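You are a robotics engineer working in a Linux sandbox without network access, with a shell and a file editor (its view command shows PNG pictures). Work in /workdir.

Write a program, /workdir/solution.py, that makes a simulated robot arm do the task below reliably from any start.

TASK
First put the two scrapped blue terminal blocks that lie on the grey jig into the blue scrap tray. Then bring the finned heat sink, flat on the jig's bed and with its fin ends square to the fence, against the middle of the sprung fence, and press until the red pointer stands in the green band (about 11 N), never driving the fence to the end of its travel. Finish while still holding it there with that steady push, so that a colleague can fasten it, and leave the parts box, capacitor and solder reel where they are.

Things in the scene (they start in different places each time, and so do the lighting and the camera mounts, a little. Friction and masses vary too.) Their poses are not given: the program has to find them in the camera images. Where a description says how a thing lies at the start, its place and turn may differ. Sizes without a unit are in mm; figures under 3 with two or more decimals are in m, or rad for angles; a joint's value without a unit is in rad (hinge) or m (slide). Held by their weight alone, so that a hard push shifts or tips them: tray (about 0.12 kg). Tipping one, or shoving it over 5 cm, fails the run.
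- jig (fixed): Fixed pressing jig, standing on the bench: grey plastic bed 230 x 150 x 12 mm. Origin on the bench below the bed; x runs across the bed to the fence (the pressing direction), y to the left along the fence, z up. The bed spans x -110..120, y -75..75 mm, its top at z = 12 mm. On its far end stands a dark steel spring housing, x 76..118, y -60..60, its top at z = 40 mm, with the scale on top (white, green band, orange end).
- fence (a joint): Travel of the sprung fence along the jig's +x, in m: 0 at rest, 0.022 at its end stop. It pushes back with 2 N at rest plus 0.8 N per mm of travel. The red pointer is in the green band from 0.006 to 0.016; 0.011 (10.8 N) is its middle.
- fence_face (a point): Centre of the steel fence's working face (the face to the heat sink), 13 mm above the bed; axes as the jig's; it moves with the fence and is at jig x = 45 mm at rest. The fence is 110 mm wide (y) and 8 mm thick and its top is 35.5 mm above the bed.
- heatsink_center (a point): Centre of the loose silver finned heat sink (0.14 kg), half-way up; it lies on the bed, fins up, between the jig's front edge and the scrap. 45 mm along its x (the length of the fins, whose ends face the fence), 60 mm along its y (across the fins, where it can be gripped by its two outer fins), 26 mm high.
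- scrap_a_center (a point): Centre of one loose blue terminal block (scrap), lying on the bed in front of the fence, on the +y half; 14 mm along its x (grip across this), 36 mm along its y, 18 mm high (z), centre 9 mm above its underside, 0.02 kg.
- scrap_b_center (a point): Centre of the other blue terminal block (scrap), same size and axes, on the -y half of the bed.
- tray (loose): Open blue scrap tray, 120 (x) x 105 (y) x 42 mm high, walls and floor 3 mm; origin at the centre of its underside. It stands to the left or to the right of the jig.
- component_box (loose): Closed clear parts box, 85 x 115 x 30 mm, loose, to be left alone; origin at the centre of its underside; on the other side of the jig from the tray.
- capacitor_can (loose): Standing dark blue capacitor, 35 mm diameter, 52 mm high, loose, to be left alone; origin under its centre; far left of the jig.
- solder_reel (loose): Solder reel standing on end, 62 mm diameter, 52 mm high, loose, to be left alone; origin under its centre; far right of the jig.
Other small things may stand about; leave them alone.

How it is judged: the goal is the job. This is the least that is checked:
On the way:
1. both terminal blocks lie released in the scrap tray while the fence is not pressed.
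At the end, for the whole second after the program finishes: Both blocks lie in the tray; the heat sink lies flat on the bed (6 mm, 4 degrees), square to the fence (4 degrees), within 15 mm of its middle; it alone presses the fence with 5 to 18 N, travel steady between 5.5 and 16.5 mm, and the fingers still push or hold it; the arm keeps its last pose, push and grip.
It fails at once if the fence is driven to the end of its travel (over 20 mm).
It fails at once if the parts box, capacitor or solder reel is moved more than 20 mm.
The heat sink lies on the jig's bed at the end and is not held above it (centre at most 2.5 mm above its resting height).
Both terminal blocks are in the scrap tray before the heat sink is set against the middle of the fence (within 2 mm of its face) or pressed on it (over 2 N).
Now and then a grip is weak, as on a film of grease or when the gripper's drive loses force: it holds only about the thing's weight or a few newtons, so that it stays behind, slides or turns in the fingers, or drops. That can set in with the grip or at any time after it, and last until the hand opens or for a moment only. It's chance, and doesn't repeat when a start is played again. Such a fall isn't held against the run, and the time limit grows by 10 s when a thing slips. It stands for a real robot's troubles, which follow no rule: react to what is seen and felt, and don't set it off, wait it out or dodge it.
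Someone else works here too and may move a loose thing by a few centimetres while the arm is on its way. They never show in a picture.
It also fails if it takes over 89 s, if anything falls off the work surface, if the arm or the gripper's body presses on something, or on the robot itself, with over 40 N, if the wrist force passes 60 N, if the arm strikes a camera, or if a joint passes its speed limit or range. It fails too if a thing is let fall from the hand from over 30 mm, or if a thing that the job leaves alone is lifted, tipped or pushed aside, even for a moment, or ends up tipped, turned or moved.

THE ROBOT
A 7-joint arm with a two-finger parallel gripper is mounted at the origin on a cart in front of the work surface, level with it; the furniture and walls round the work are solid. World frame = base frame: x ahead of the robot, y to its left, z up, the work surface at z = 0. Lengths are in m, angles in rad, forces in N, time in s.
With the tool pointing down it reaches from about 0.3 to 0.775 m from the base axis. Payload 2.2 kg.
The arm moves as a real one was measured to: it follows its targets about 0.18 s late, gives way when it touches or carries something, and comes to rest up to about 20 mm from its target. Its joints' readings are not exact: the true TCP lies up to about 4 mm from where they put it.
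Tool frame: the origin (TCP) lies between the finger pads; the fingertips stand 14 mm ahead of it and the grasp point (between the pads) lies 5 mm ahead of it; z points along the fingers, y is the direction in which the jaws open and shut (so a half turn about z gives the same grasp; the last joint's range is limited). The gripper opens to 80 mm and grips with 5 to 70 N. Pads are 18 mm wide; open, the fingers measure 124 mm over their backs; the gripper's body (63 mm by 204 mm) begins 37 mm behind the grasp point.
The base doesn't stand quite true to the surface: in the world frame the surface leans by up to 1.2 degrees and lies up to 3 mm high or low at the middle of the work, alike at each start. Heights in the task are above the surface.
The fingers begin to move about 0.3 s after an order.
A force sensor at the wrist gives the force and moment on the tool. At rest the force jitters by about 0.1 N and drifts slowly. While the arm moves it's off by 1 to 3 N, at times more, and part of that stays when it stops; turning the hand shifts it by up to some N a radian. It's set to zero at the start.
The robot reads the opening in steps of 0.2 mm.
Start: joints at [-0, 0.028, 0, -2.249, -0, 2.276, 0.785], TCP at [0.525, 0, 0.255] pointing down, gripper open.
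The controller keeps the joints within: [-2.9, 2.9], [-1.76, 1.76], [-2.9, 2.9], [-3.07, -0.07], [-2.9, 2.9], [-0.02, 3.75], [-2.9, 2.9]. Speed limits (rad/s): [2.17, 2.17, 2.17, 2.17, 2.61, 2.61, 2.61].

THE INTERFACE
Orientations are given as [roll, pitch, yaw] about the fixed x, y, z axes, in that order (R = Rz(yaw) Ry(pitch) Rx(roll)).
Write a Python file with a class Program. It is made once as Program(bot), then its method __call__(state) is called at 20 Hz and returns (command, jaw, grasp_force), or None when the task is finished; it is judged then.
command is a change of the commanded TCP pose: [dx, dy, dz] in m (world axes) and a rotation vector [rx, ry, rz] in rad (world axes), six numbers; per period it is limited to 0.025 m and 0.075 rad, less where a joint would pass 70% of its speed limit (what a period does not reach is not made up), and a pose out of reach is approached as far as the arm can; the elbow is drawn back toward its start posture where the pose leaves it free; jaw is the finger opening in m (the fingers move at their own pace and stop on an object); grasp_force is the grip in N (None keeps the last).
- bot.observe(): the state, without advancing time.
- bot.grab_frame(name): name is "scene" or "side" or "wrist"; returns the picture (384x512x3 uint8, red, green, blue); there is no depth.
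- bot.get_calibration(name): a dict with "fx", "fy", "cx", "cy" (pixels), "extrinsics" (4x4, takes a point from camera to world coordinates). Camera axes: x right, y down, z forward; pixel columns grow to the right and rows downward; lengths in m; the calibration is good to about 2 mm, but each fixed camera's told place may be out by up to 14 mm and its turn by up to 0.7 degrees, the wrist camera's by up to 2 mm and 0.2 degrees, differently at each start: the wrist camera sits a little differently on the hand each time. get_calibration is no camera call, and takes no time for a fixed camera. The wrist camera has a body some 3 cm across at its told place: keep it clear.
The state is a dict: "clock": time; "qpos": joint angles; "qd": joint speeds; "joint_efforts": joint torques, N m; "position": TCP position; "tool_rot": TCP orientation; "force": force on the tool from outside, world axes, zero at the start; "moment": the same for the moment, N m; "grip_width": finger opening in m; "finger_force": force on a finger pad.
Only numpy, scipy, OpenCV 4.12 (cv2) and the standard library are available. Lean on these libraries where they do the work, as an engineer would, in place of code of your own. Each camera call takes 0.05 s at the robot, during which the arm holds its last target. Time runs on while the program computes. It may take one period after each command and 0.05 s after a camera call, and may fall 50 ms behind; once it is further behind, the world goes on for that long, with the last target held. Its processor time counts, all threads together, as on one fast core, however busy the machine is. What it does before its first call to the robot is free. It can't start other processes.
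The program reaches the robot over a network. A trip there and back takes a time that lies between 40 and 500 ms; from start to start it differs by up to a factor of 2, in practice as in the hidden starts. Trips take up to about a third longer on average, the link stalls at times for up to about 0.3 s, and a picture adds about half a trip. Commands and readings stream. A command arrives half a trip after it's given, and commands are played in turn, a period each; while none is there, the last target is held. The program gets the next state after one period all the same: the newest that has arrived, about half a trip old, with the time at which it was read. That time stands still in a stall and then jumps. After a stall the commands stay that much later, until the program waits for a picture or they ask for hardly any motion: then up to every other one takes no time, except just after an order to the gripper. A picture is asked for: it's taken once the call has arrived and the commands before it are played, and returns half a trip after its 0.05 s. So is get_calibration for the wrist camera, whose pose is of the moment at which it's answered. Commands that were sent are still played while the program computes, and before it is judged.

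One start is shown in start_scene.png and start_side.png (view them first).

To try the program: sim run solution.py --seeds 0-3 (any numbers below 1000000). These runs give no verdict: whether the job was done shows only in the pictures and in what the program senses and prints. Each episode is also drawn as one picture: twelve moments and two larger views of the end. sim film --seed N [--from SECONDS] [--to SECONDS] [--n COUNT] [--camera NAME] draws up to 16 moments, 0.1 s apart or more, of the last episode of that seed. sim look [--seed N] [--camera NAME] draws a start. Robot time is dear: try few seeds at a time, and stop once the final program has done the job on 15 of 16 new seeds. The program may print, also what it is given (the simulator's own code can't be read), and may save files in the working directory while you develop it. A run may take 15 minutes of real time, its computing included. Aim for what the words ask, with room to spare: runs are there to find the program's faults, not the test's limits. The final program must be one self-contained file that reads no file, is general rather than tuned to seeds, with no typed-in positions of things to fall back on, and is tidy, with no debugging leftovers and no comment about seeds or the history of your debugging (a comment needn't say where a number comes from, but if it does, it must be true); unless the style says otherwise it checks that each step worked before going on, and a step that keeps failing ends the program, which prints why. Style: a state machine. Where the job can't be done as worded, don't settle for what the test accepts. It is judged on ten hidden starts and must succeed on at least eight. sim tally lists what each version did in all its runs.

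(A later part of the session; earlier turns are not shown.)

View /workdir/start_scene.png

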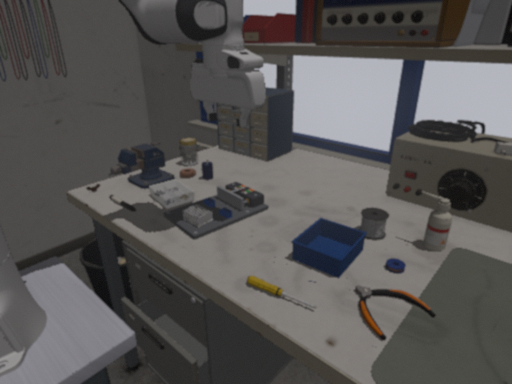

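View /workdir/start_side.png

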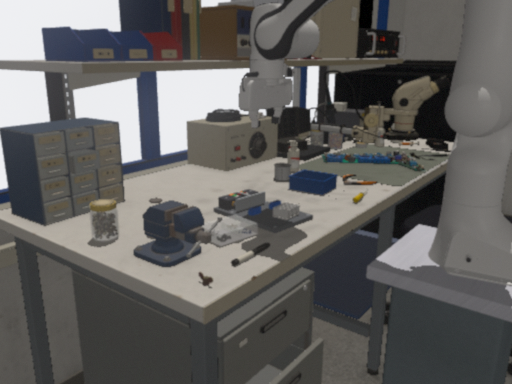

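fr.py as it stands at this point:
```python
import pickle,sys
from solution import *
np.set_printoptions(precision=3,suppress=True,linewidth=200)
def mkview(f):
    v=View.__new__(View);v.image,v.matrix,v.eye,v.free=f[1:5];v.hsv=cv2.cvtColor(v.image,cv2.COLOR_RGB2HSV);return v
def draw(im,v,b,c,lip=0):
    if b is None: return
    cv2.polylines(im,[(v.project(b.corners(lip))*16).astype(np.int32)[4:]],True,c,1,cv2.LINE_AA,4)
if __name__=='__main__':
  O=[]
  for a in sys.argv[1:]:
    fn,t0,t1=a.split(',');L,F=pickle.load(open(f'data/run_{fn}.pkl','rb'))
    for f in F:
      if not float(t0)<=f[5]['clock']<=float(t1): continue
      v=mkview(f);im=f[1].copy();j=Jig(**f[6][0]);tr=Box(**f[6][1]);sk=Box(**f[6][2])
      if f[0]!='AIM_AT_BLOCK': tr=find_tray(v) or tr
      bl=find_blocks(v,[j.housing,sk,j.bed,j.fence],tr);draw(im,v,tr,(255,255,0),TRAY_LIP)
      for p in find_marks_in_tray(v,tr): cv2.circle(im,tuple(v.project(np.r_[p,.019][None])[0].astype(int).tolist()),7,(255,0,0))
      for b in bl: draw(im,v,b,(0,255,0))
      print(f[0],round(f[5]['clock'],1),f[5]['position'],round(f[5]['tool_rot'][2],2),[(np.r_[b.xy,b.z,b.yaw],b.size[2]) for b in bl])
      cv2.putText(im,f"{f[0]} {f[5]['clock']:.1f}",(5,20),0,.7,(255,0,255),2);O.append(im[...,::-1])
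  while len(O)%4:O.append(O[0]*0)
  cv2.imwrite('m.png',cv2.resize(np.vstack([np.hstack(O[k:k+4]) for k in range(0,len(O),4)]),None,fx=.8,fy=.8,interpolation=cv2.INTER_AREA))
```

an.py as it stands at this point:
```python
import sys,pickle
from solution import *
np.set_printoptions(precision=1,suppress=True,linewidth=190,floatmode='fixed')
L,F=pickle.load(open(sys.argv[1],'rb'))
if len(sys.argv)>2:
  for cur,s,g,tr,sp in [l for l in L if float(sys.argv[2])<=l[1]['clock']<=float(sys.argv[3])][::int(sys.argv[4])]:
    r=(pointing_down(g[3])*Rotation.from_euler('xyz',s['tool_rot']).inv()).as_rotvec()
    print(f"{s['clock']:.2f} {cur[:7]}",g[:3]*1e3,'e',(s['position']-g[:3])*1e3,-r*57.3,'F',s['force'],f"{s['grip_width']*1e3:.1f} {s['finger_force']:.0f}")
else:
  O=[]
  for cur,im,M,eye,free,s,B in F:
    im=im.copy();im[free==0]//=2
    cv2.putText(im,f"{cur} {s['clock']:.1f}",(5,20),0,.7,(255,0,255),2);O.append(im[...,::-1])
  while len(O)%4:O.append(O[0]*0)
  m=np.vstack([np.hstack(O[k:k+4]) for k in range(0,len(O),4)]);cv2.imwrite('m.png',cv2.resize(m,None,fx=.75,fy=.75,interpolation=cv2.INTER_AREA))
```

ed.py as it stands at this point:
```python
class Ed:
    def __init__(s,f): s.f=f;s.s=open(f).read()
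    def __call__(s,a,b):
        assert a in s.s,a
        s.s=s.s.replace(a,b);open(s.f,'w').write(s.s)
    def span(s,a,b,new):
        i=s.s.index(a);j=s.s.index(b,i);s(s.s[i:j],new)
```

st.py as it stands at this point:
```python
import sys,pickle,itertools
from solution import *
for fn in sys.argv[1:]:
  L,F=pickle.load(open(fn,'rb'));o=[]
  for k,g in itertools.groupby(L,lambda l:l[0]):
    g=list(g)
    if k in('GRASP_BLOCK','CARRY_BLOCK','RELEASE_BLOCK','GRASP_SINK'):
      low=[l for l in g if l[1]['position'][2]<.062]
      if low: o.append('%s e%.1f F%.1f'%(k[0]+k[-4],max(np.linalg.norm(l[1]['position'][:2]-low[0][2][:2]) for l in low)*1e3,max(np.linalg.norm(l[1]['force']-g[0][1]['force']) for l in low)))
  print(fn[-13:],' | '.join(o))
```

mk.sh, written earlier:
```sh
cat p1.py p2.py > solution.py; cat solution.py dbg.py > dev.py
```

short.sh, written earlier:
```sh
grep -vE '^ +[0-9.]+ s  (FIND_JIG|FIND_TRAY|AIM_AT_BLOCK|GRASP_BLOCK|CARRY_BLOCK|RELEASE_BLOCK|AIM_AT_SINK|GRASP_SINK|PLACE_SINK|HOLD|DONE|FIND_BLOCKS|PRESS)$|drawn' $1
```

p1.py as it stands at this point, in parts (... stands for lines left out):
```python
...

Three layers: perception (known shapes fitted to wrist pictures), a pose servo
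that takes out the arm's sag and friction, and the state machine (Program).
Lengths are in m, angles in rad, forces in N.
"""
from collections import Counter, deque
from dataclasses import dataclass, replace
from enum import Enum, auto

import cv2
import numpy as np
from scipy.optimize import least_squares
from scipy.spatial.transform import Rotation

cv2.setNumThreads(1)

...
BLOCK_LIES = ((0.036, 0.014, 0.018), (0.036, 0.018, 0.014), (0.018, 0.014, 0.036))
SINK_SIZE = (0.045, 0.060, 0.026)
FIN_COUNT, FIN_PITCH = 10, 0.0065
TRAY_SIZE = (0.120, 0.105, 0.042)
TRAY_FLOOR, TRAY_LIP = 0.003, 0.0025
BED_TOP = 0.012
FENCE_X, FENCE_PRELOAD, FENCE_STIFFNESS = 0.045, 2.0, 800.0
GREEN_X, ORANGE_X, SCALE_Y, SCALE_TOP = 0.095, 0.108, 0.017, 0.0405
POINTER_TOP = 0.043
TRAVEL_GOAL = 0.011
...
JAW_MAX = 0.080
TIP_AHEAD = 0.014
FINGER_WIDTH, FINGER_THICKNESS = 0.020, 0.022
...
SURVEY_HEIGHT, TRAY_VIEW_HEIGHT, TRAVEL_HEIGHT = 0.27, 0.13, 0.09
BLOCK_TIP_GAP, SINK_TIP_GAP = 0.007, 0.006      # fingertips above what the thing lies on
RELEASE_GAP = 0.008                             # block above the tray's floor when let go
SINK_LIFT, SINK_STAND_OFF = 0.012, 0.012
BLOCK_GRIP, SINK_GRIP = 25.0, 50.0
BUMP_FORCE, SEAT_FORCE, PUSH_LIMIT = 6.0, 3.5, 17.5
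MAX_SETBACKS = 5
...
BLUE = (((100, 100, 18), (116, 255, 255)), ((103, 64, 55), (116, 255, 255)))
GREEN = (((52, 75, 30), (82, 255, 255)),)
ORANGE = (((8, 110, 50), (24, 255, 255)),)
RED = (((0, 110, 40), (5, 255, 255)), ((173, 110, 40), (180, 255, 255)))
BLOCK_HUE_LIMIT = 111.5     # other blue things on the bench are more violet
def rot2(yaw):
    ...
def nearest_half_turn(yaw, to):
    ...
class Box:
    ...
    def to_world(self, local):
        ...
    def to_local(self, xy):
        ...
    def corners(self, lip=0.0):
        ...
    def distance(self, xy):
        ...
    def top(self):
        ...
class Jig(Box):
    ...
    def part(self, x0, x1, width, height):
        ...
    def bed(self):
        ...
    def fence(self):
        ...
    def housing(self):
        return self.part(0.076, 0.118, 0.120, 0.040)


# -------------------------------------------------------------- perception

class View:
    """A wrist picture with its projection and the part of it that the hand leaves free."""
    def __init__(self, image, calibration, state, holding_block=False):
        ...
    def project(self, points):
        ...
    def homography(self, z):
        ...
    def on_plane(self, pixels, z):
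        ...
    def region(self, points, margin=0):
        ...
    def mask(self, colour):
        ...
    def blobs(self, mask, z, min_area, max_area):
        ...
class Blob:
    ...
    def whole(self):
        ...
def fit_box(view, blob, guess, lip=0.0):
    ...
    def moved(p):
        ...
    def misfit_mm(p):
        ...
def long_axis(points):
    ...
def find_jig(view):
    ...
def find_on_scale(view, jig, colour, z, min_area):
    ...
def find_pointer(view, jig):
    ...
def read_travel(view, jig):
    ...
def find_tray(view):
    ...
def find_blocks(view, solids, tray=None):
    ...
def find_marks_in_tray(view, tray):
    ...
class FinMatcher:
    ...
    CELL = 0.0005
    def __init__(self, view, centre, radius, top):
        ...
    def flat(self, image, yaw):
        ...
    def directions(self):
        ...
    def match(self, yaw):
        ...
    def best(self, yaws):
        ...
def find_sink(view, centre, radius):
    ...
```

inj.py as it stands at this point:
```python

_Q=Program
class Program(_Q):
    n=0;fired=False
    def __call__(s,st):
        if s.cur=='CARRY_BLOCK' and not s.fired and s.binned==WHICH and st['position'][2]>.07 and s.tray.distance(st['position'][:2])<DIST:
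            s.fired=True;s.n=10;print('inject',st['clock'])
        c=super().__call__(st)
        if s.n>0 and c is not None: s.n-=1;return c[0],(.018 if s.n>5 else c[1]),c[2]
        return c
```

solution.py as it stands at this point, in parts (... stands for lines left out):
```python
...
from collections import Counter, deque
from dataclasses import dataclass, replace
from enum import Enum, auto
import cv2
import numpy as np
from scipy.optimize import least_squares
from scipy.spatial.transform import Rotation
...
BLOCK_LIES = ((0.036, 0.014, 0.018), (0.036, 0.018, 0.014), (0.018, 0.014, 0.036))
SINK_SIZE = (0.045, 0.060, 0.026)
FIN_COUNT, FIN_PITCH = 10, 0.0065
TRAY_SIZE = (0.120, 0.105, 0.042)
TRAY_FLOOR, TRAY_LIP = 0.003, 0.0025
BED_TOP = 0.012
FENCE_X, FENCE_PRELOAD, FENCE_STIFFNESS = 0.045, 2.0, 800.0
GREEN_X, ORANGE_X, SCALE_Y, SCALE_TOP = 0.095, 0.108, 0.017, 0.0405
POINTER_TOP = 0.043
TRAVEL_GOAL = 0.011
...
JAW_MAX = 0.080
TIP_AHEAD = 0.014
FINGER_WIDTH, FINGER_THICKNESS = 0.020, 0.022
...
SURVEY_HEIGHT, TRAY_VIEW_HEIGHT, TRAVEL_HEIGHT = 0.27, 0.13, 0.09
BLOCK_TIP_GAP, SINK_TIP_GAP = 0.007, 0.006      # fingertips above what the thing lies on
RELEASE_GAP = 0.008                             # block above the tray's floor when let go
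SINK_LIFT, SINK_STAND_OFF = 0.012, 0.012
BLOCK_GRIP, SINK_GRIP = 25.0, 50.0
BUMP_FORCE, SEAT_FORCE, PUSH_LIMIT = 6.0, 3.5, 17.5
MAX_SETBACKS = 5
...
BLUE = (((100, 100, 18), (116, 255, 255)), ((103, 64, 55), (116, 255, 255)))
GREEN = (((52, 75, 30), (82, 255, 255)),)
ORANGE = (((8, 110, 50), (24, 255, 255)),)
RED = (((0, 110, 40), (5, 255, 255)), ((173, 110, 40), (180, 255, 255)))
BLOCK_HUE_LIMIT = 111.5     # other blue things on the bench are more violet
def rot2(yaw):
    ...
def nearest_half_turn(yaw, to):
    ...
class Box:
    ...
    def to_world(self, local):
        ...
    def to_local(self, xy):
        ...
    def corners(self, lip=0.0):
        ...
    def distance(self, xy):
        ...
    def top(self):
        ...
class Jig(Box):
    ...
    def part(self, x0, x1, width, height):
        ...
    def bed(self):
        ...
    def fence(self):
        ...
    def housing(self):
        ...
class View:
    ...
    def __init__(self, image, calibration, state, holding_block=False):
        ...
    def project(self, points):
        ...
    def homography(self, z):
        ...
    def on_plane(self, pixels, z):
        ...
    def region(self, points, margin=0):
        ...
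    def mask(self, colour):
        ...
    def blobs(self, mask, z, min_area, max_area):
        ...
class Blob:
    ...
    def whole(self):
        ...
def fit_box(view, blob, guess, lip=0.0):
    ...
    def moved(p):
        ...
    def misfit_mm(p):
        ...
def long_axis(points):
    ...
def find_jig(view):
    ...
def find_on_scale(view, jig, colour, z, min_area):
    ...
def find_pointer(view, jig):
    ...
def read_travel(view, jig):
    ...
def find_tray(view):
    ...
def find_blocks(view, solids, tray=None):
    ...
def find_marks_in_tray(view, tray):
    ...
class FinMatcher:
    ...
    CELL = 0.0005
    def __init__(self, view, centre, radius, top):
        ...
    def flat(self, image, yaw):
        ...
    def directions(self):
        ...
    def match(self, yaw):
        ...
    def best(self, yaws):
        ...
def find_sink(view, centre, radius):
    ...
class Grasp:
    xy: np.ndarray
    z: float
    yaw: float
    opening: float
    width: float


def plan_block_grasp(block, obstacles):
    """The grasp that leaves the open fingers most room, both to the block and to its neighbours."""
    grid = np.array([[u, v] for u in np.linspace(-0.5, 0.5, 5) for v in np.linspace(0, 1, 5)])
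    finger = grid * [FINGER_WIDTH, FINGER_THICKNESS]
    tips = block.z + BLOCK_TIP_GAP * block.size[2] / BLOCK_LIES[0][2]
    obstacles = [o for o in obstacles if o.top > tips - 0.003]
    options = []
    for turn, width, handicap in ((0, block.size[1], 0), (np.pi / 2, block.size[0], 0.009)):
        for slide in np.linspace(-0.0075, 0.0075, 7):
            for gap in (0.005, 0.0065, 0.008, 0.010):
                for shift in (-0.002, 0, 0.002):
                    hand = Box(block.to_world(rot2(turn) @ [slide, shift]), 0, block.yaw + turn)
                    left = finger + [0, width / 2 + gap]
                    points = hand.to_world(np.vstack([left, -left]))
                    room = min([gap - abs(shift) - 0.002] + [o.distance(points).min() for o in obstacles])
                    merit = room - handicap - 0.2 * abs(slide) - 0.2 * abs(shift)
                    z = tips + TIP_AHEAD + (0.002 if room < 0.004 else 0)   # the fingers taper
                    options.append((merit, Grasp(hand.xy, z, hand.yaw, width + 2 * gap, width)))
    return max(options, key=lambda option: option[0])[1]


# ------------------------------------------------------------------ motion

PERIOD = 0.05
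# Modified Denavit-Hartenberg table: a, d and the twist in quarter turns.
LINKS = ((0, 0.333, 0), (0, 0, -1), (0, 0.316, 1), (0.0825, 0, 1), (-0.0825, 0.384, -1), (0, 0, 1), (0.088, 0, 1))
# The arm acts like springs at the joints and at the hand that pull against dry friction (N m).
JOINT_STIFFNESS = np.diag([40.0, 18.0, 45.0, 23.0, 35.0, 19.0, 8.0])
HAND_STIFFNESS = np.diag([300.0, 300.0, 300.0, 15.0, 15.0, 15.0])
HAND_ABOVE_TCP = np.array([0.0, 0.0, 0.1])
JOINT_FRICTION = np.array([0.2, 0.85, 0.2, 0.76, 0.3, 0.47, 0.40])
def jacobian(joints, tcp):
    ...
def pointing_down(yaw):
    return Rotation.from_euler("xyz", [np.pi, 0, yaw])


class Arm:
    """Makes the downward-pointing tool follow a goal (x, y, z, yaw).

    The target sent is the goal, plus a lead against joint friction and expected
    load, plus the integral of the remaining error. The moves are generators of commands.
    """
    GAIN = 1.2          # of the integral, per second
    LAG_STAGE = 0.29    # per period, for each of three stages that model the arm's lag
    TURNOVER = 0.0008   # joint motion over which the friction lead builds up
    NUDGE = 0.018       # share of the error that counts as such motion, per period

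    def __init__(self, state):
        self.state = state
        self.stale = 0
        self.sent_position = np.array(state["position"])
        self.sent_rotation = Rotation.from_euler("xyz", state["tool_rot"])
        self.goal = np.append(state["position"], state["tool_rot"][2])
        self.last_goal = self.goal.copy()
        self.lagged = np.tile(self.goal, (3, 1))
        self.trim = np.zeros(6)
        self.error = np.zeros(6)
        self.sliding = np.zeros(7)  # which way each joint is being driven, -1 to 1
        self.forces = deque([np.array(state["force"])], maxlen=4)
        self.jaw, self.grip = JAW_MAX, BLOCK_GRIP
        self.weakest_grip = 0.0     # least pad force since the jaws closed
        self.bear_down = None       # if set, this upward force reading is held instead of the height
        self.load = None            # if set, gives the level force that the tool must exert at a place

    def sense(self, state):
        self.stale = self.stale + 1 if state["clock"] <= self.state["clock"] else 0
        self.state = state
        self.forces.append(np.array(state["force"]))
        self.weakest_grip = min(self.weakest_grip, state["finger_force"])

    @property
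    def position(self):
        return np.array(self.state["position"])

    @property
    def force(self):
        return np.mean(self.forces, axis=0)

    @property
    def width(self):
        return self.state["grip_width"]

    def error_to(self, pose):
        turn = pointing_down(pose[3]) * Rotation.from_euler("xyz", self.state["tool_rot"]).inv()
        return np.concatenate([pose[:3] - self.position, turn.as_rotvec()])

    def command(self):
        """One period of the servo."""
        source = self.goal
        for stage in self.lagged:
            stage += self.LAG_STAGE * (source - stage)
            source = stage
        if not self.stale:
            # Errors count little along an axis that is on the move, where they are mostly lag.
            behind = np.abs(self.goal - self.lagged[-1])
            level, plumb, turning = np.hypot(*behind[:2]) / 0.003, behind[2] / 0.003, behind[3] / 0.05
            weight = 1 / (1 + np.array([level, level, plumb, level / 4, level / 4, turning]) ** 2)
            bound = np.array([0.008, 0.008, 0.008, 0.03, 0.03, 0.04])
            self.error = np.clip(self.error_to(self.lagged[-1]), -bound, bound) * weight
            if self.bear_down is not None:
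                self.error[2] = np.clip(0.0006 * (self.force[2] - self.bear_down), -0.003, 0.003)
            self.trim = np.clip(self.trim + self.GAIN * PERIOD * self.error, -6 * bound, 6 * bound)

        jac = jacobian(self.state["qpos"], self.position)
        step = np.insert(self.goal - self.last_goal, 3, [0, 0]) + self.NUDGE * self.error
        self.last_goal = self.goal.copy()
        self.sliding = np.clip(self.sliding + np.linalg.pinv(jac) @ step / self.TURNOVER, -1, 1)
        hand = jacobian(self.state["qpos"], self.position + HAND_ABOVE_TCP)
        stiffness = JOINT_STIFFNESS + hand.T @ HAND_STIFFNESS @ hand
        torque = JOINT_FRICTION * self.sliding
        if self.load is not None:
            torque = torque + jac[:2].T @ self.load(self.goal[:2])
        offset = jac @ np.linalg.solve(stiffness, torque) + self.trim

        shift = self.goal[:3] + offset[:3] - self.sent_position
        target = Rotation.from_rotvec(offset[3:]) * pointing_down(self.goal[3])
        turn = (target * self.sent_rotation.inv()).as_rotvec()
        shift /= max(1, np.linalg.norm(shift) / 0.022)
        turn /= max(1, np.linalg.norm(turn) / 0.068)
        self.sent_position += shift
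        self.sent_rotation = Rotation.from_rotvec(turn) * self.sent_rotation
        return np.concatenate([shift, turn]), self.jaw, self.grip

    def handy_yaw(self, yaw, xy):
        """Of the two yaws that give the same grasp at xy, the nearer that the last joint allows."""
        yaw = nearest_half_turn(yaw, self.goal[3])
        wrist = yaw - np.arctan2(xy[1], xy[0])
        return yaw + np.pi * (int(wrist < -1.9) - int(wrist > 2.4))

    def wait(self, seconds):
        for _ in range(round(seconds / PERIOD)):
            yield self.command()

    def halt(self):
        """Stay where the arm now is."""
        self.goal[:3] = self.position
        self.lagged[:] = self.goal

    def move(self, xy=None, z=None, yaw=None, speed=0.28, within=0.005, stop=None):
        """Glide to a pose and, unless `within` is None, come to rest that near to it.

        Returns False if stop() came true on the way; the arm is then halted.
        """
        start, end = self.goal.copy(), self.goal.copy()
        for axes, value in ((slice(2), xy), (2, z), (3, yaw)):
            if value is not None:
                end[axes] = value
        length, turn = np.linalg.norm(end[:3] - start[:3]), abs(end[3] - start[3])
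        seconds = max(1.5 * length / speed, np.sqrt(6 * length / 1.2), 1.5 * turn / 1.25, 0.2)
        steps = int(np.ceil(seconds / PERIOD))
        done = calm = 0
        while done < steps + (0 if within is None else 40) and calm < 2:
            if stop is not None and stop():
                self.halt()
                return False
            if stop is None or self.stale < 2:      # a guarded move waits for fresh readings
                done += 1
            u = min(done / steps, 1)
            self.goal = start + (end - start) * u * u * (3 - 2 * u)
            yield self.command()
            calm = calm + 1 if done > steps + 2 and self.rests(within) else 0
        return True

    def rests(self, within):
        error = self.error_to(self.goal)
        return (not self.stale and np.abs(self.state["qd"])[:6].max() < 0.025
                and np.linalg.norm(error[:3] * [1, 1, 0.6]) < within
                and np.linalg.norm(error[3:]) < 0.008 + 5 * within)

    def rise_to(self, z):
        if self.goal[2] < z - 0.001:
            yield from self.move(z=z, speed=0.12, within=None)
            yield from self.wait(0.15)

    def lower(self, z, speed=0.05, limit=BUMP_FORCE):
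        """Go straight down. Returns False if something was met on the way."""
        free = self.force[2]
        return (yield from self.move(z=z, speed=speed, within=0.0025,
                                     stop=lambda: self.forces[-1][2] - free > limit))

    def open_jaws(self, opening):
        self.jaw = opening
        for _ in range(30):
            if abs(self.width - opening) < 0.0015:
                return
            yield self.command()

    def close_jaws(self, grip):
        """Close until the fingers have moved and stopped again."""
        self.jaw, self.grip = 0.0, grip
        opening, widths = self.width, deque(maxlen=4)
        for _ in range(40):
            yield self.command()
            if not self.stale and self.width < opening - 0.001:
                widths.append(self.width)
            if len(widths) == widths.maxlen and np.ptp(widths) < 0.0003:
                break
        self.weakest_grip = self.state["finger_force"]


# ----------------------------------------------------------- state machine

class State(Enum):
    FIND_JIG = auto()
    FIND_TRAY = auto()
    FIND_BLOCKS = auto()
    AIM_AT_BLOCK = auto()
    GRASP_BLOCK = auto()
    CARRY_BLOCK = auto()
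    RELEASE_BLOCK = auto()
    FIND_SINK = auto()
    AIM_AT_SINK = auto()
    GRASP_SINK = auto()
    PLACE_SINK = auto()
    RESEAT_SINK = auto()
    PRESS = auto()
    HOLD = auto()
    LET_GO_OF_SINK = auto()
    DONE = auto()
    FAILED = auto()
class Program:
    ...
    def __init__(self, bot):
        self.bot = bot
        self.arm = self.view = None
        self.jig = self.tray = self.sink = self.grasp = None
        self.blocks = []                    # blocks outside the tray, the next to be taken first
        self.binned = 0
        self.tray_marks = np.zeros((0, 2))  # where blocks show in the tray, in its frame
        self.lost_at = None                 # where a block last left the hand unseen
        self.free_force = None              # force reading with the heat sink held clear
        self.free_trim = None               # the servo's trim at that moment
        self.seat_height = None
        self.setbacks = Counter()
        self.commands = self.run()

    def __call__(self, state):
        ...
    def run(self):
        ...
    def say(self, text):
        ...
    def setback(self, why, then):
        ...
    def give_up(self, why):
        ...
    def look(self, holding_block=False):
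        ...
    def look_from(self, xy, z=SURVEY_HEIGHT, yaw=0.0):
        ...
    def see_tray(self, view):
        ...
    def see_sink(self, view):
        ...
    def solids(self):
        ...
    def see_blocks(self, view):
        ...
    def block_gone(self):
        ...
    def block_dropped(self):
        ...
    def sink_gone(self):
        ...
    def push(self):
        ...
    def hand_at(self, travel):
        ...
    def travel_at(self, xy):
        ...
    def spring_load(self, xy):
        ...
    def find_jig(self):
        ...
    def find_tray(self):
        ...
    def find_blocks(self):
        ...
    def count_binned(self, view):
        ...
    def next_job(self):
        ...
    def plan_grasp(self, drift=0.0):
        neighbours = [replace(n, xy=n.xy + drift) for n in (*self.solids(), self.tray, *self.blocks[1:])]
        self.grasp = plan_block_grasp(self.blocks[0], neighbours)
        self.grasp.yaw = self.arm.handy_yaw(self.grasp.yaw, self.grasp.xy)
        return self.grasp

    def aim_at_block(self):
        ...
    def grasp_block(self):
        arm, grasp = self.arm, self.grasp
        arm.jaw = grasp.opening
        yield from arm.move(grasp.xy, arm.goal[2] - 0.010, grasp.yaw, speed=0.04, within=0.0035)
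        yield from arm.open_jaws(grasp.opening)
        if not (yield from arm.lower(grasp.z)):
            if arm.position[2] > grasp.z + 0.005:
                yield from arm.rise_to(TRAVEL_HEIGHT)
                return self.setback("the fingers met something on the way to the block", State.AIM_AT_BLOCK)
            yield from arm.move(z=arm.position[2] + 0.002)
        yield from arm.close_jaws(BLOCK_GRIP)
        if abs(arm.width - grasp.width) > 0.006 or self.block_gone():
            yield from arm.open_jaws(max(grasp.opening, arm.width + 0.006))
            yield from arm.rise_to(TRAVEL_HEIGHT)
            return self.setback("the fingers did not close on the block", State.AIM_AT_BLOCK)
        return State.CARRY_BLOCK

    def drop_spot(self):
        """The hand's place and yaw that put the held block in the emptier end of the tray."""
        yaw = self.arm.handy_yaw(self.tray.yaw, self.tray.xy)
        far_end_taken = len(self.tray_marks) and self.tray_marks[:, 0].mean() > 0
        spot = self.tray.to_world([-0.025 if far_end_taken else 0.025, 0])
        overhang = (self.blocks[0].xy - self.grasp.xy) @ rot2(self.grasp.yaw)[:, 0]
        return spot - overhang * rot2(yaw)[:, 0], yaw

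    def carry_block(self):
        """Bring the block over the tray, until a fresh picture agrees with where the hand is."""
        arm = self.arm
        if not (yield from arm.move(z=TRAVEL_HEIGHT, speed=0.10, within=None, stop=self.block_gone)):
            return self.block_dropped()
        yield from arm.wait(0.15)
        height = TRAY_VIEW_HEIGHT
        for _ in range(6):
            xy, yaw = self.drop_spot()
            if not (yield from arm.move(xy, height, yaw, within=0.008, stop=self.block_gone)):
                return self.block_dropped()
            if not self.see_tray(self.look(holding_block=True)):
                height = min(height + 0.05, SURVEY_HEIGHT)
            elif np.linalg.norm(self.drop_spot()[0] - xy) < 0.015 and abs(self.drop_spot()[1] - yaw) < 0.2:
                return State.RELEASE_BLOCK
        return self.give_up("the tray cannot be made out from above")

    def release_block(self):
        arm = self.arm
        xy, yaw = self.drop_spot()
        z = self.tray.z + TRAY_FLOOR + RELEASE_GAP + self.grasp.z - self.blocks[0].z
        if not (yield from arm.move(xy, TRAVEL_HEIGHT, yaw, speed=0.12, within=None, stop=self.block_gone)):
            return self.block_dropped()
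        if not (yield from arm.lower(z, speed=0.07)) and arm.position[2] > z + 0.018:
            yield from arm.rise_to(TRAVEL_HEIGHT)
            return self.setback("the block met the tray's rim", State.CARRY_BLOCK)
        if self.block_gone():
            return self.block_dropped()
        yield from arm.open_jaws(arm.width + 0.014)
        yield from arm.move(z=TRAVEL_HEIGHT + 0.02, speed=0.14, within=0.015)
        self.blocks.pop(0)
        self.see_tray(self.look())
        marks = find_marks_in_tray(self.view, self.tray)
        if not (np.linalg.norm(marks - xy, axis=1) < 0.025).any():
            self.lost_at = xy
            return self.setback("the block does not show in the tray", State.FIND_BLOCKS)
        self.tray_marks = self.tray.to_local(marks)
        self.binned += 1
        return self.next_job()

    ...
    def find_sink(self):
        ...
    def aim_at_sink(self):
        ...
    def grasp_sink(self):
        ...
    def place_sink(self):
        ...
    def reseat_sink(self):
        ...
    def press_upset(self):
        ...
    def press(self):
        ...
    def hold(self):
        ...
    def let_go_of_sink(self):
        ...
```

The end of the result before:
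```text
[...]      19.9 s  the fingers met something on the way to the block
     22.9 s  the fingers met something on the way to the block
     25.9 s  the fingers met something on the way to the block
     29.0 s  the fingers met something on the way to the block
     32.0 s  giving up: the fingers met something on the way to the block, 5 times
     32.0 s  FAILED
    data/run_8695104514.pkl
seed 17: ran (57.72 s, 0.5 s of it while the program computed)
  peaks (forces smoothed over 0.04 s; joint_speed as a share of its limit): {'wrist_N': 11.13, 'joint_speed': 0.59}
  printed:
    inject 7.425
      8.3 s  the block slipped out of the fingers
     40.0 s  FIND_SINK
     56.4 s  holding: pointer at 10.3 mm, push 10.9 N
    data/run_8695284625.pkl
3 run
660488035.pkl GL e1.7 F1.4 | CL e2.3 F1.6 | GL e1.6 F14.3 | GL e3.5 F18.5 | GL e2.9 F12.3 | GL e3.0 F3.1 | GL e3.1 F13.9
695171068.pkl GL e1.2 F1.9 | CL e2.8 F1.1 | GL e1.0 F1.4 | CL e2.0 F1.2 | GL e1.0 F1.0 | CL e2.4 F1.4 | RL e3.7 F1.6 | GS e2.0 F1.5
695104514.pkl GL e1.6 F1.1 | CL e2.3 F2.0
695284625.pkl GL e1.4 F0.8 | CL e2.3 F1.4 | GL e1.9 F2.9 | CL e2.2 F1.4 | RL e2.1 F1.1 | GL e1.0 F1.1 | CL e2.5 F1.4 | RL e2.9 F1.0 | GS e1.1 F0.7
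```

```bash
cd /workdir; python3 fr.py 8660488035,10,27 8695104514,12,21 8695171068,12,30 8695284625,8,14; python3 an.py data/run_8660488035.pkl 16 19 4;  python3 an.py data/run_8695104514.pkl 17.5 20 3; python3 an.py data/run_8695171068.pkl 22 25.5 5
```

View /workdir/m.png

```text
FIND_BLOCKS 11.5 [ 0.579 -0.023  0.224] 0.01 [(array([ 0.53 , -0.073,  0.012,  2.081]), 0.018), (array([ 0.592, -0.018,  0.012,  1.242]), 0.018)]
AIM_AT_BLOCK 13.8 [ 0.593 -0.017  0.077] 1.22 [(array([ 0.595, -0.015,  0.012,  1.262]), 0.014)]
AIM_AT_BLOCK 20.3 [ 0.592 -0.015  0.078] 1.27 [(array([ 0.595, -0.015,  0.012,  1.262]), 0.014)]
AIM_AT_BLOCK 26.1 [ 0.594 -0.015  0.078] 1.26 [(array([ 0.596, -0.015,  0.012,  1.261]), 0.014)]
FIND_BLOCKS 14.2 [ 0.534 -0.179  0.227] 0.0 [(array([ 0.522, -0.098,  0.012,  1.592]), 0.018), (array([ 0.543, -0.182,  0.012,  1.792]), 0.018)]
AIM_AT_BLOCK 17.1 [ 0.543 -0.182  0.077] -1.35 [(array([ 0.547, -0.174,  0.012,  1.812]), 0.014)]
AIM_AT_BLOCK 17.9 [ 0.547 -0.174  0.079] -1.33 [(array([ 0.546, -0.174,  0.012,  1.816]), 0.014)]
AIM_AT_BLOCK 20.9 [ 0.544 -0.174  0.078] -1.33 [(array([ 0.546, -0.174,  0.012,  1.82 ]), 0.014)]
FIND_BLOCKS 15.0 [0.52  0.035 0.221] -0.01 []
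FIND_BLOCKS 16.7 [0.509 0.191 0.217] 0.0 []
FIND_BLOCKS 19.2 [ 0.508 -0.115  0.219] 0.0 [(array([ 0.466, -0.155,  0.012,  0.396]), 0.018)]
AIM_AT_BLOCK 20.9 [ 0.464 -0.154  0.075] 0.4 [(array([ 0.468, -0.152,  0.012,  0.401]), 0.018)]
FIND_BLOCKS 27.9 [ 0.5   -0.133  0.226] -0.0 [(array([ 0.465, -0.154,  0.012,  0.37 ]), 0.018)]
AIM_AT_BLOCK 29.6 [ 0.466 -0.153  0.074] 0.36 [(array([ 0.468, -0.15 ,  0.012,  0.391]), 0.018)]
FIND_BLOCKS 9.9 [0.577 0.053 0.227] 0.01 [(array([ 0.533, -0.029,  0.012,  0.73 ]), 0.018), (array([0.562, 0.098, 0.   , 3.074]), 0.014)]
AIM_AT_BLOCK 11.5 [0.56  0.098 0.075] -0.06 [(array([0.559, 0.101, 0.   , 3.069]), 0.014)]
16.03 GRASP_B [596.8 -15.8  33.4] e [-1.0 -0.0  6.9] [-0.3  0.0 -0.2] F [1.9 1.2 0.4] 37.9 0
16.23 GRASP_B [596.8 -15.8  33.4] e [-0.7 -0.1  0.5] [-0.3  0.0 -0.2] F [ 1.9  0.5 -0.2] 37.9 0
16.43 GRASP_B [596.8 -15.8  33.4] e [ 0.0 -0.1 -0.5] [-0.3  0.0 -0.2] F [1.6 0.9 0.4] 37.9 0
16.62 GRASP_B [596.8 -15.8  33.4] e [ 0.7 -0.1 -0.1] [-0.3 -0.0  0.3] F [1.5 0.7 0.1] 37.9 0
16.82 GRASP_B [596.8 -15.8  33.4] e [ 0.7 -0.1 -0.1] [-0.3 -0.0  0.6] F [1.2 0.6 0.1] 37.9 0
17.03 GRASP_B [596.8 -15.8  33.4] e [ 0.7 -0.1 -0.1] [-0.3 -0.0  0.7] F [1.5 0.6 0.1] 31.8 0
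17.23 GRASP_B [596.8 -15.8  33.4] e [ 1.5 -0.3 -0.1] [-0.2 -0.2  0.6] F [-0.4  0.6  2.6] 25.9 25
17.42 GRASP_B [596.8 -15.8  33.4] e [ 1.5 -0.3 -0.0] [-0.2 -0.2  0.5] F [ 0.2 -0.2  1.9] 25.9 25
17.63 GRASP_B [596.8 -15.8  33.4] e [ 1.5 -0.2 -0.1] [-0.1 -0.2  0.3] F [0.8 0.1 2.0] 25.9 25
17.63 GRASP_B [596.8 -15.8  33.4] e [ 1.5 -0.2 -0.1] [-0.1 -0.2  0.3] F [0.8 0.1 2.0] 25.9 25
18.03 GRASP_B [596.8 -15.8  34.2] e [ 1.3 -0.1 -0.9] [ 0.1 -0.2 -0.1] F [-0.8  1.2  1.4] 37.2 2
18.23 GRASP_B [596.8 -15.8  48.1] e [  0.8   0.1 -14.7] [ 0.2 -0.1 -0.2] F [ 1.2  0.9 -0.0] 37.9 0
18.43 GRASP_B [596.8 -15.8  70.1] e [  0.7   0.1 -36.4] [ 0.2 -0.1 -0.2] F [ 1.9  0.4 -0.3] 37.9 0
18.54 GRASP_B [596.8 -15.8  87.3] e [  0.1   0.0 -52.3] [ 0.2  0.1 -0.2] F [ 1.8  0.3 -0.1] 37.9 0
18.82 GRASP_B [596.8 -15.8  90.0] e [  1.1  -0.3 -36.7] [ 0.1  0.3 -0.2] F [1.8 0.7 0.2] 37.9 0
17.52 AIM_AT_ [ 546.6 -174.0   80.0] e [-1.2 -4.4 -1.6] [ 0.2 -0.1 -0.7] F [-2.9  1.8  0.4] 25.7 0
17.66 AIM_AT_ [ 546.6 -174.0   80.0] e [ 0.6 -0.8 -1.1] [ 0.3 -0.1 -0.3] F [-2.7  2.3 -0.0] 27.9 0
18.02 GRASP_B [ 547.0 -173.9   76.8] e [ 0.4 -0.3  2.1] [ 0.3 -0.1 -0.1] F [-3.0  2.0 -0.1] 27.9 0
18.18 GRASP_B [ 547.7 -173.7   71.6] e [-0.3 -0.5  7.4] [ 0.2 -0.1 -0.2] F [-2.9  1.9  0.1] 27.9 0
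18.32 GRASP_B [ 547.9 -173.6   70.0] e [-0.5 -0.7  8.0] [ 0.1 -0.1 -0.1] F [-2.8  1.9  0.5] 27.9 0
18.48 GRASP_B [ 547.9 -173.6   70.0] e [-0.7 -0.2  3.8] [ 0.1 -0.1  0.0] F [-3.3  2.2  0.2] 27.9 0
18.63 GRASP_B [ 547.9 -173.6   70.0] e [-1.0  0.0  0.2] [0.1 0.0 0.1] F [-2.9  2.0  0.5] 27.9 0
18.77 GRASP_B [ 547.9 -173.6   69.1] e [-0.7 -0.1  0.6] [0.0 0.0 0.2] F [-3.4  1.8  0.3] 27.9 0
18.93 GRASP_B [ 547.9 -173.6   65.2] e [-0.2 -0.3  5.0] [ 0.0 -0.0  0.2] F [-3.3  2.0  0.4] 27.9 0
19.08 GRASP_B [ 547.9 -173.6   59.0] e [-0.2 -0.2 11.0] [ 0.0 -0.0  0.2] F [-3.5  2.1  0.2] 27.9 0
19.23 GRASP_B [ 547.9 -173.6   51.7] e [-0.2  0.5 15.7] [ 0.0 -0.1  0.2] F [-3.1  1.8  0.3] 27.9 0
19.38 GRASP_B [ 547.8 -172.7   63.7] e [ 0.0  0.0 -1.2] [ 0.1 -0.2  0.2] F [-6.3  6.9 19.1] 27.9 11
19.52 GRASP_B [ 547.8 -172.7   76.3] e [  1.4   0.1 -13.7] [ 0.1 -0.5  0.3] F [-5.3  3.2  8.4] 27.9 4
19.68 GRASP_B [ 547.8 -172.7   88.8] e [  0.5   0.4 -24.4] [ 0.2 -0.1 -0.1] F [-3.3  2.0 -0.5] 27.9 0
19.83 GRASP_B [ 547.8 -172.7   90.0] e [  0.8   0.6 -15.4] [ 0.2  0.2 -0.3] F [-3.1  3.0 -1.1] 27.9 0
19.98 AIM_AT_ [ 547.1 -173.2   86.5] e [2.7 1.0 2.0] [ 0.2  0.1 -0.3] F [-3.1  2.2  0.4] 27.9 0
22.01 GRASP_B [ 468.2 -151.7   69.8] e [0.6 0.3 0.5] [ 0.2 -0.1 -0.1] F [-0.9  0.3  0.4] 34.0 0
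22.26 GRASP_B [ 468.2 -151.7   63.8] e [0.6 0.1 6.6] [ 0.2 -0.1 -0.2] F [-1.0  0.2  0.4] 34.0 0
22.51 GRASP_B [ 468.2 -151.7   52.7] e [ 0.6  0.3 15.7] [ 0.4 -0.2 -0.2] F [-0.5  0.3  1.1] 34.0 0
22.75 GRASP_B [ 468.2 -151.7   41.2] e [-0.6 -0.1 18.3] [ 0.3 -0.3 -0.3] F [-1.3  0.3 -0.1] 34.0 0
23.01 GRASP_B [ 468.2 -151.7   33.8] e [-1.0  0.2 13.0] [ 0.3 -0.2 -0.3] F [-0.6  0.6  0.5] 34.0 0
23.26 GRASP_B [ 468.2 -151.7   33.0] e [-0.7  0.2  3.7] [ 0.2 -0.1 -0.1] F [-1.1  0.5 -0.1] 34.0 0
23.51 GRASP_B [ 468.2 -151.7   33.0] e [-0.0 -0.1  0.1] [0.1 0.0 0.1] F [-1.0  0.2  0.0] 34.0 0
23.57 GRASP_B [ 468.2 -151.7   33.0] e [ 0.2 -0.1  0.2] [0.1 0.0 0.2] F [-0.9  0.2  0.3] 34.0 0
24.01 GRASP_B [ 468.2 -151.7   33.0] e [ 0.7 -0.2  0.4] [ 0.0 -0.0  0.3] F [-1.0  0.2  0.0] 34.0 0
24.26 GRASP_B [ 468.2 -151.7   33.0] e [ 0.7 -0.2  0.4] [0.0 0.0 0.2] F [-1.0  0.2  0.0] 24.7 0
24.51 GRASP_B [ 468.2 -151.7   33.0] e [ 0.7 -0.1  0.4] [-0.0  0.0 -0.3] F [-1.0  0.4  0.1] 13.8 25
24.76 CARRY_B [ 468.2 -151.7   43.8] e [  0.7  -0.1 -10.3] [-0.1  0.0 -0.6] F [-1.0  0.3 -0.1] 14.1 1
25.01 CARRY_B [ 468.2 -151.7   66.2] e [  0.9  -0.0 -32.4] [-0.1  0.0 -0.5] F [-0.6  0.2 -0.4] 14.1 1
25.25 CARRY_B [ 468.2 -151.7   85.8] e [  1.6   0.4 -42.5] [-0.1  0.2 -0.3] F [-0.3  0.4  0.3] 14.1 1
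```

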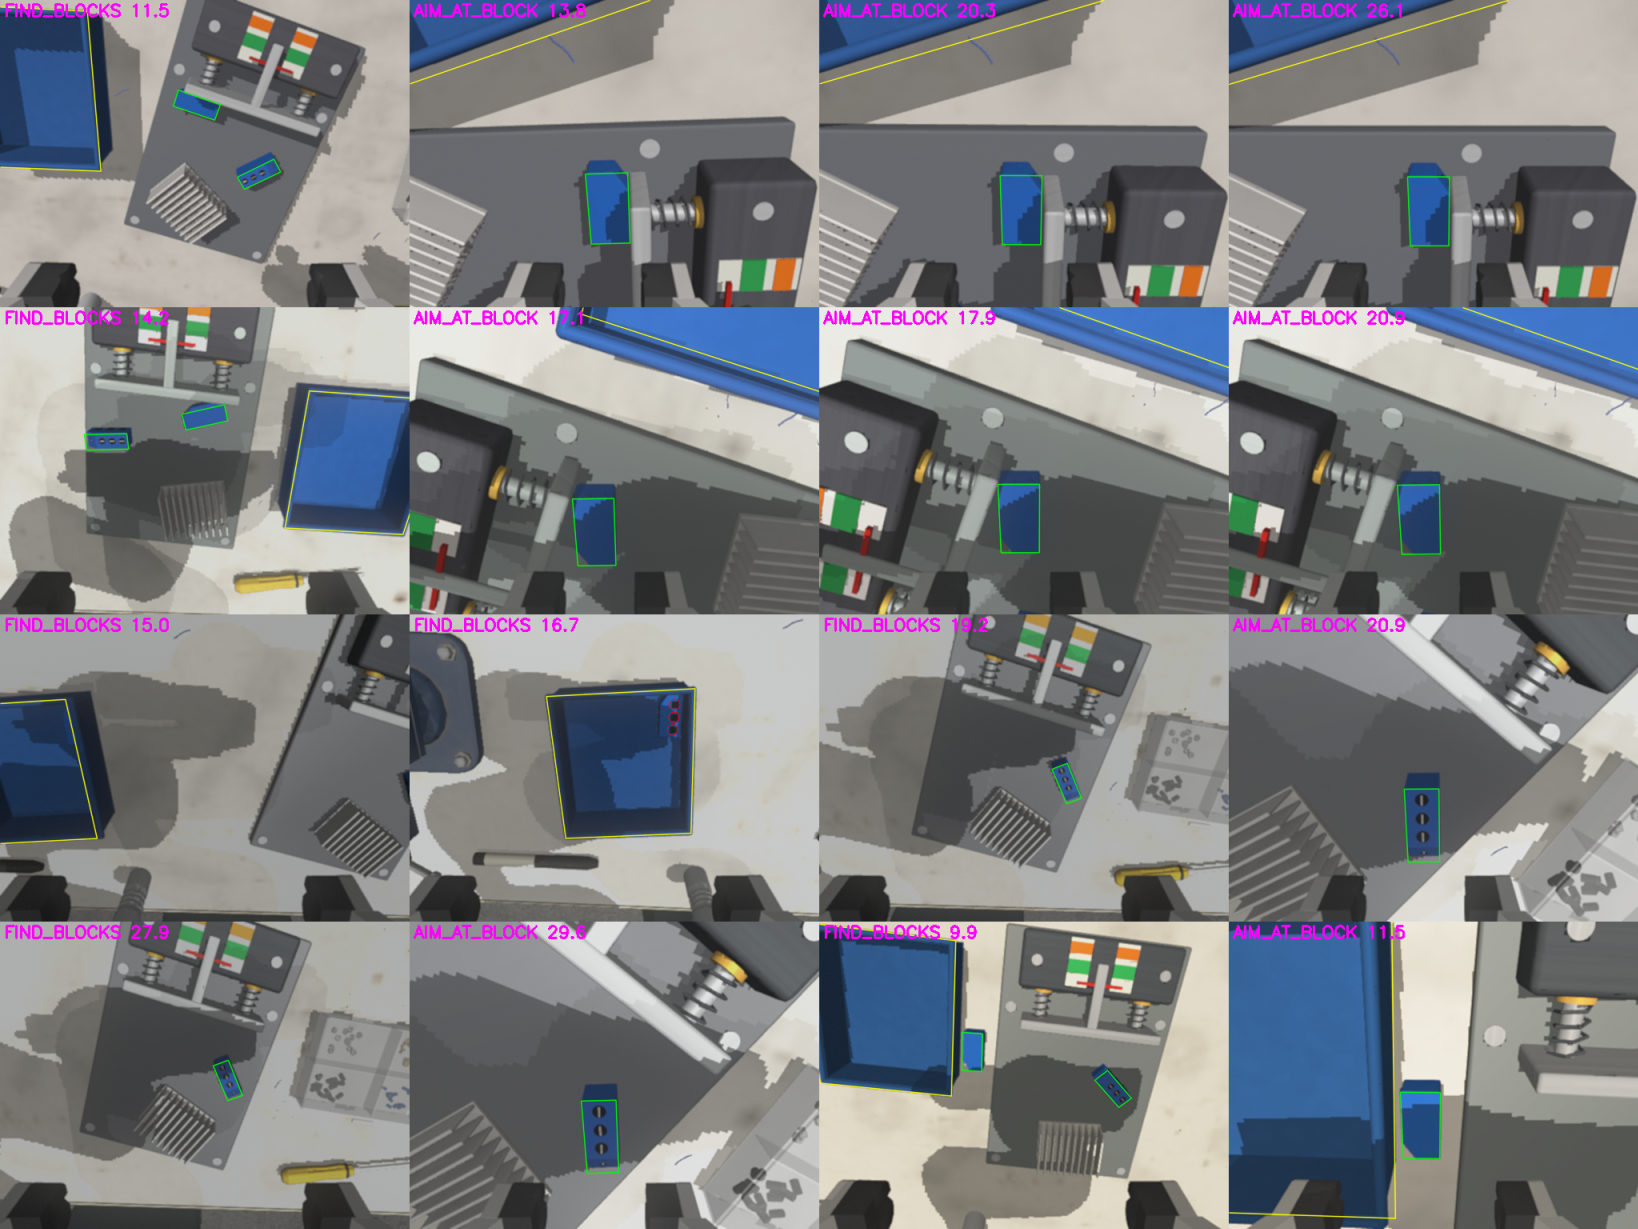

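```bash
cd /workdir; python3 - <<'E'
from ed import Ed
r=Ed('p1.py')
r('''        return self.part(0.076, 0.118, 0.120, 0.040)
''','''        return self.part(0.076, 0.118, 0.120, 0.040)

    @property
    def mechanism(self):
        """The fence and all that is behind it, where no finger belongs."""
        return self.part(FENCE_X, 0.118, 0.110, 0.0475)
''')
r=Ed('p2.py')
r.span("def plan_block_grasp","# ------------------------------------------------------------------ motion",'''def roomiest_grasp(block, obstacles, turn):
    """The best grasp at a given turn to the block: its room (to block and obstacles), place and widths."""
    grid = np.array([[u, v] for u in np.linspace(-0.5, 0.5, 5) for v in np.linspace(-0.2, 1, 6)])
    finger = grid * [FINGER_WIDTH, FINGER_THICKNESS]
    width = np.abs([np.sin(turn), np.cos(turn)]) @ block.size[:2]
    options = []
    for slide, gap, shift in product(np.linspace(-0.0075, 0.0075, 7), (0.005, 0.0065, 0.008, 0.010),
                                     (-0.002, 0, 0.002)):
        hand = Box(block.to_world(rot2(turn) @ [slide, shift]), 0, block.yaw + turn)
        left = finger + [0, width / 2 + gap]
        points = hand.to_world(np.vstack([left, -left]))
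        room = min([gap - abs(shift) - 0.002] + [o.distance(points).min() for o in obstacles])
        options.append((room - 0.2 * abs(slide) - 0.2 * abs(shift), room, hand.xy, width + 2 * gap, width))
    return max(options, key=lambda option: option[0])[1:]


def plan_block_grasp(block, obstacles, ends_first=False):
    """Grip across the block if the fingers have room; else by its ends, or askew."""
    tips = block.z + BLOCK_TIP_GAP * block.size[2] / BLOCK_LIES[0][2]
    obstacles = [o for o in obstacles if o.top > tips - 0.003 and o.distance(block.xy) > 0]
    sides = (np.pi / 2, 0) if ends_first else (0, np.pi / 2)
    options = []
    for skew, side in product((0, 0.17, -0.17, 0.35, -0.35), sides):
        room, xy, opening, width = roomiest_grasp(block, obstacles, side + skew)
        if side:
            extra = -0.002      # one end of the block is cut low
        else:
            extra = 0.002 if room < 0.004 else 0.0      # the fingers taper, so higher is roomier
        grasp = Grasp(xy, tips + extra + TIP_AHEAD, block.yaw + side + skew, opening, width)
        if room > (0.002 if side or skew else -0.001):
            return grasp
        options.append((room - 0.004 * abs(skew), grasp))
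    return max(options, key=lambda option: option[0])[1]


''')
Ed('p1.py')("import Enum, auto\n","import Enum, auto\nfrom itertools import product\n")
r('''for n in (*self.solids(), self.tray, *self.blocks[1:])]
        self.grasp = plan_block_grasp(self.blocks[0], neighbours)''','''
                      for n in (*self.solids(), self.jig.mechanism, self.tray, *self.blocks[1:])]
        self.grasp = plan_block_grasp(self.blocks[0], neighbours, ends_first=self.misses % 3 == 2)''')
r("drift) \n","drift)\n")
r("        self.binned = 0\n","        self.binned = 0\n        self.misses = 0                     # failed grasps in a row\n")
r('''        arm, grasp = self.arm, self.grasp
''','''        arm, grasp = self.arm, self.grasp
        self.misses += 1
''')
r("        return State.CARRY_BLOCK\n","        self.misses = 0\n        return State.LIFT_BLOCK\n")
r("    CARRY_BLOCK = auto()","    LIFT_BLOCK = auto()\n    CARRY_BLOCK = auto()")
r('''    def drop_spot(self)''','''    def lift_block(self):
        """Lift the block clear; if the grip goes weak, put it back and start again."""
        arm = self.arm
        if (yield from arm.move(z=max(TRAVEL_HEIGHT, self.grasp.z + 0.03), speed=0.10, within=None,
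                                stop=lambda: self.block_gone() or arm.weakest_grip < BLOCK_GRIP / 4)):
            yield from arm.wait(0.15)
            return State.CARRY_BLOCK
        yield from arm.wait(0.3)
        if self.block_gone():
            return self.block_dropped()
        yield from arm.lower(self.grasp.z)
        yield from arm.open_jaws(self.grasp.opening)
        yield from arm.rise_to(TRAVEL_HEIGHT - 0.01)
        return self.setback("the grip on the block is weak", State.AIM_AT_BLOCK)

    def drop_spot(self)''')
r.span('''        if not (yield from arm.move(z=TRAVEL_HEIGHT, speed=0.10''','''            if not self.see_tray(self.look(h''','''        height, bend = TRAY_VIEW_HEIGHT, None
        if self.jig.bed.distance(arm.position[:2]) < 0:     # leave the jig by its side, not over the springs
            bend = self.jig.to_world([-0.025, 0.11 * np.sign(self.jig.to_local(self.tray.xy)[1])])
        for _ in range(6):
            xy, yaw = self.drop_spot()
            if not (yield from arm.move(xy, height, yaw, within=0.008, stop=self.block_gone, bend=bend)):
                return self.block_dropped()
            bend = None
''')
r("within=0.005, stop=None):","within=0.005, stop=None, bend=None):")
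r('''        Returns False if stop() came''','''        The path is straight, or curves toward the place `bend`.
        Returns False if stop() came''')
r('''        length, turn = np.linalg.norm(end[:3] - start[:3]), abs(end[3] - start[3])
''','''        middle = (start + end) / 2
        if bend is not None:
            middle[:2] = bend
        length = np.linalg.norm((middle - start)[:3]) + np.linalg.norm((end - middle)[:3])
        turn = abs(end[3] - start[3])
''')
r('''            self.goal = start + (end - start) * u * u * (3 - 2 * u)
''','''            u = u * u * (3 - 2 * u)
            self.goal = (1 - u) ** 2 * start + 2 * u * (1 - u) * middle + u ** 2 * end
''')
r("arm.open_jaws(arm.width + 0.014)","arm.open_jaws(arm.width + 0.010)")
E
sh mk.sh; python3 - <<'E'
from solution import *
j=Jig(np.zeros(2),0,0)
for x,y,a,k in[(12,40,90,0),(12,45,70,0),(12,45,110,0),(10,25,68,0),(14,30,90,0),(20,30,90,0),(20,30,70,0),(35,45,90,1),(29,-40,70,1),(29,-20,110,1)]:
    g=plan_block_grasp(Box(np.array([x,y])*1e-3,.012,np.radians(a),BLOCK_LIES[k]),[j.bed,j.mechanism]);print(x,y,a,'->',(g.xy*1e3).round(),round(np.degrees(g.yaw)-a),round(g.opening*1e3),g.z)
E
for c in "0.10 11" "0.115 16"; do set -- $c; (sed 's/bend=bend/bend=None/' dev.py; cat inj.py; echo "WHICH=0;DIST=$1") > inj_11.py; sim run inj_11.py --seeds $2; done > out.txt; sh short.sh out.txt;sed -i "s/'CARRY_BLOCK'/'LIFT_BLOCK'/" st.py; python3 st.py $(grep -o 'data/run.*pkl' out.txt|uniq)
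```

```text
12 40 90 -> [10. 40.] 0 24 0.034999999999999996
12 45 70 -> [ 8. 41.] 0 24 0.034999999999999996
12 45 110 -> [ 8. 49.] 0 24 0.034999999999999996
10 25 68 -> [ 7. 18.] 0 24 0.034999999999999996
14 30 90 -> [14. 30.] 90 56 0.031
20 30 90 -> [20. 30.] 90 56 0.031
20 30 70 -> [18. 31.] 90 56 0.031
35 45 90 -> [28. 45.] 90 56 0.029444444444444447
29 -40 70 -> [ 22. -39.] 100 55 0.029444444444444447
29 -20 110 -> [ 22. -21.] 80 59 0.029444444444444447
seed 11: ran (63.67 s, 0.57 s of it while the program computed)
  peaks (forces smoothed over 0.04 s; joint_speed as a share of its limit): {'wrist_N': 11.63, 'joint_speed': 0.5}
  printed:
      8.0 s  LIFT_BLOCK
    inject 9.05
      9.8 s  the block slipped out of the fingers
     20.3 s  LIFT_BLOCK
     36.2 s  LIFT_BLOCK
     45.6 s  FIND_SINK
     62.3 s  holding: pointer at 10.3 mm, push 11.3 N
    data/run_8890621432.pkl
1 run
seed 16: ran (68.78 s, 1.13 s of it while the program computed)
  peaks (forces smoothed over 0.04 s; joint_speed as a share of its limit): {'wrist_N': 12.69, 'joint_speed': 0.61}; upsets: ['tray was moved 20 mm at 2.8 s']
  printed:
     10.7 s  LIFT_BLOCK
    inject 11.7167
     12.6 s  the block slipped out of the fingers
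     23.8 s  LIFT_BLOCK
     31.0 s  the block does not show in the tray
     37.6 s  the block left the hand by the tray and is nowhere outside it
     44.4 s  LIFT_BLOCK
     52.6 s  FIND_SINK
     67.4 s  holding: pointer at 11.4 mm, push 12.8 N
    data/run_8945188166.pkl
1 run
890621432.pkl GL e1.7 F1.4 | LL e2.4 F2.0 | GL e1.8 F3.1 | LL e1.3 F1.7 | RL e3.1 F1.4 | GL e1.6 F1.7 | LL e2.4 F1.6 | RL e3.4 F1.1 | GS e1.2 F1.5
945188166.pkl GL e1.6 F1.1 | LL e2.4 F1.9 | GL e1.6 F5.0 | LL e2.4 F2.8 | RL e2.9 F1.0 | GL e1.3 F0.7 | LL e2.4 F1.4 | RL e2.3 F22.1 | GS e1.5 F1.5
```

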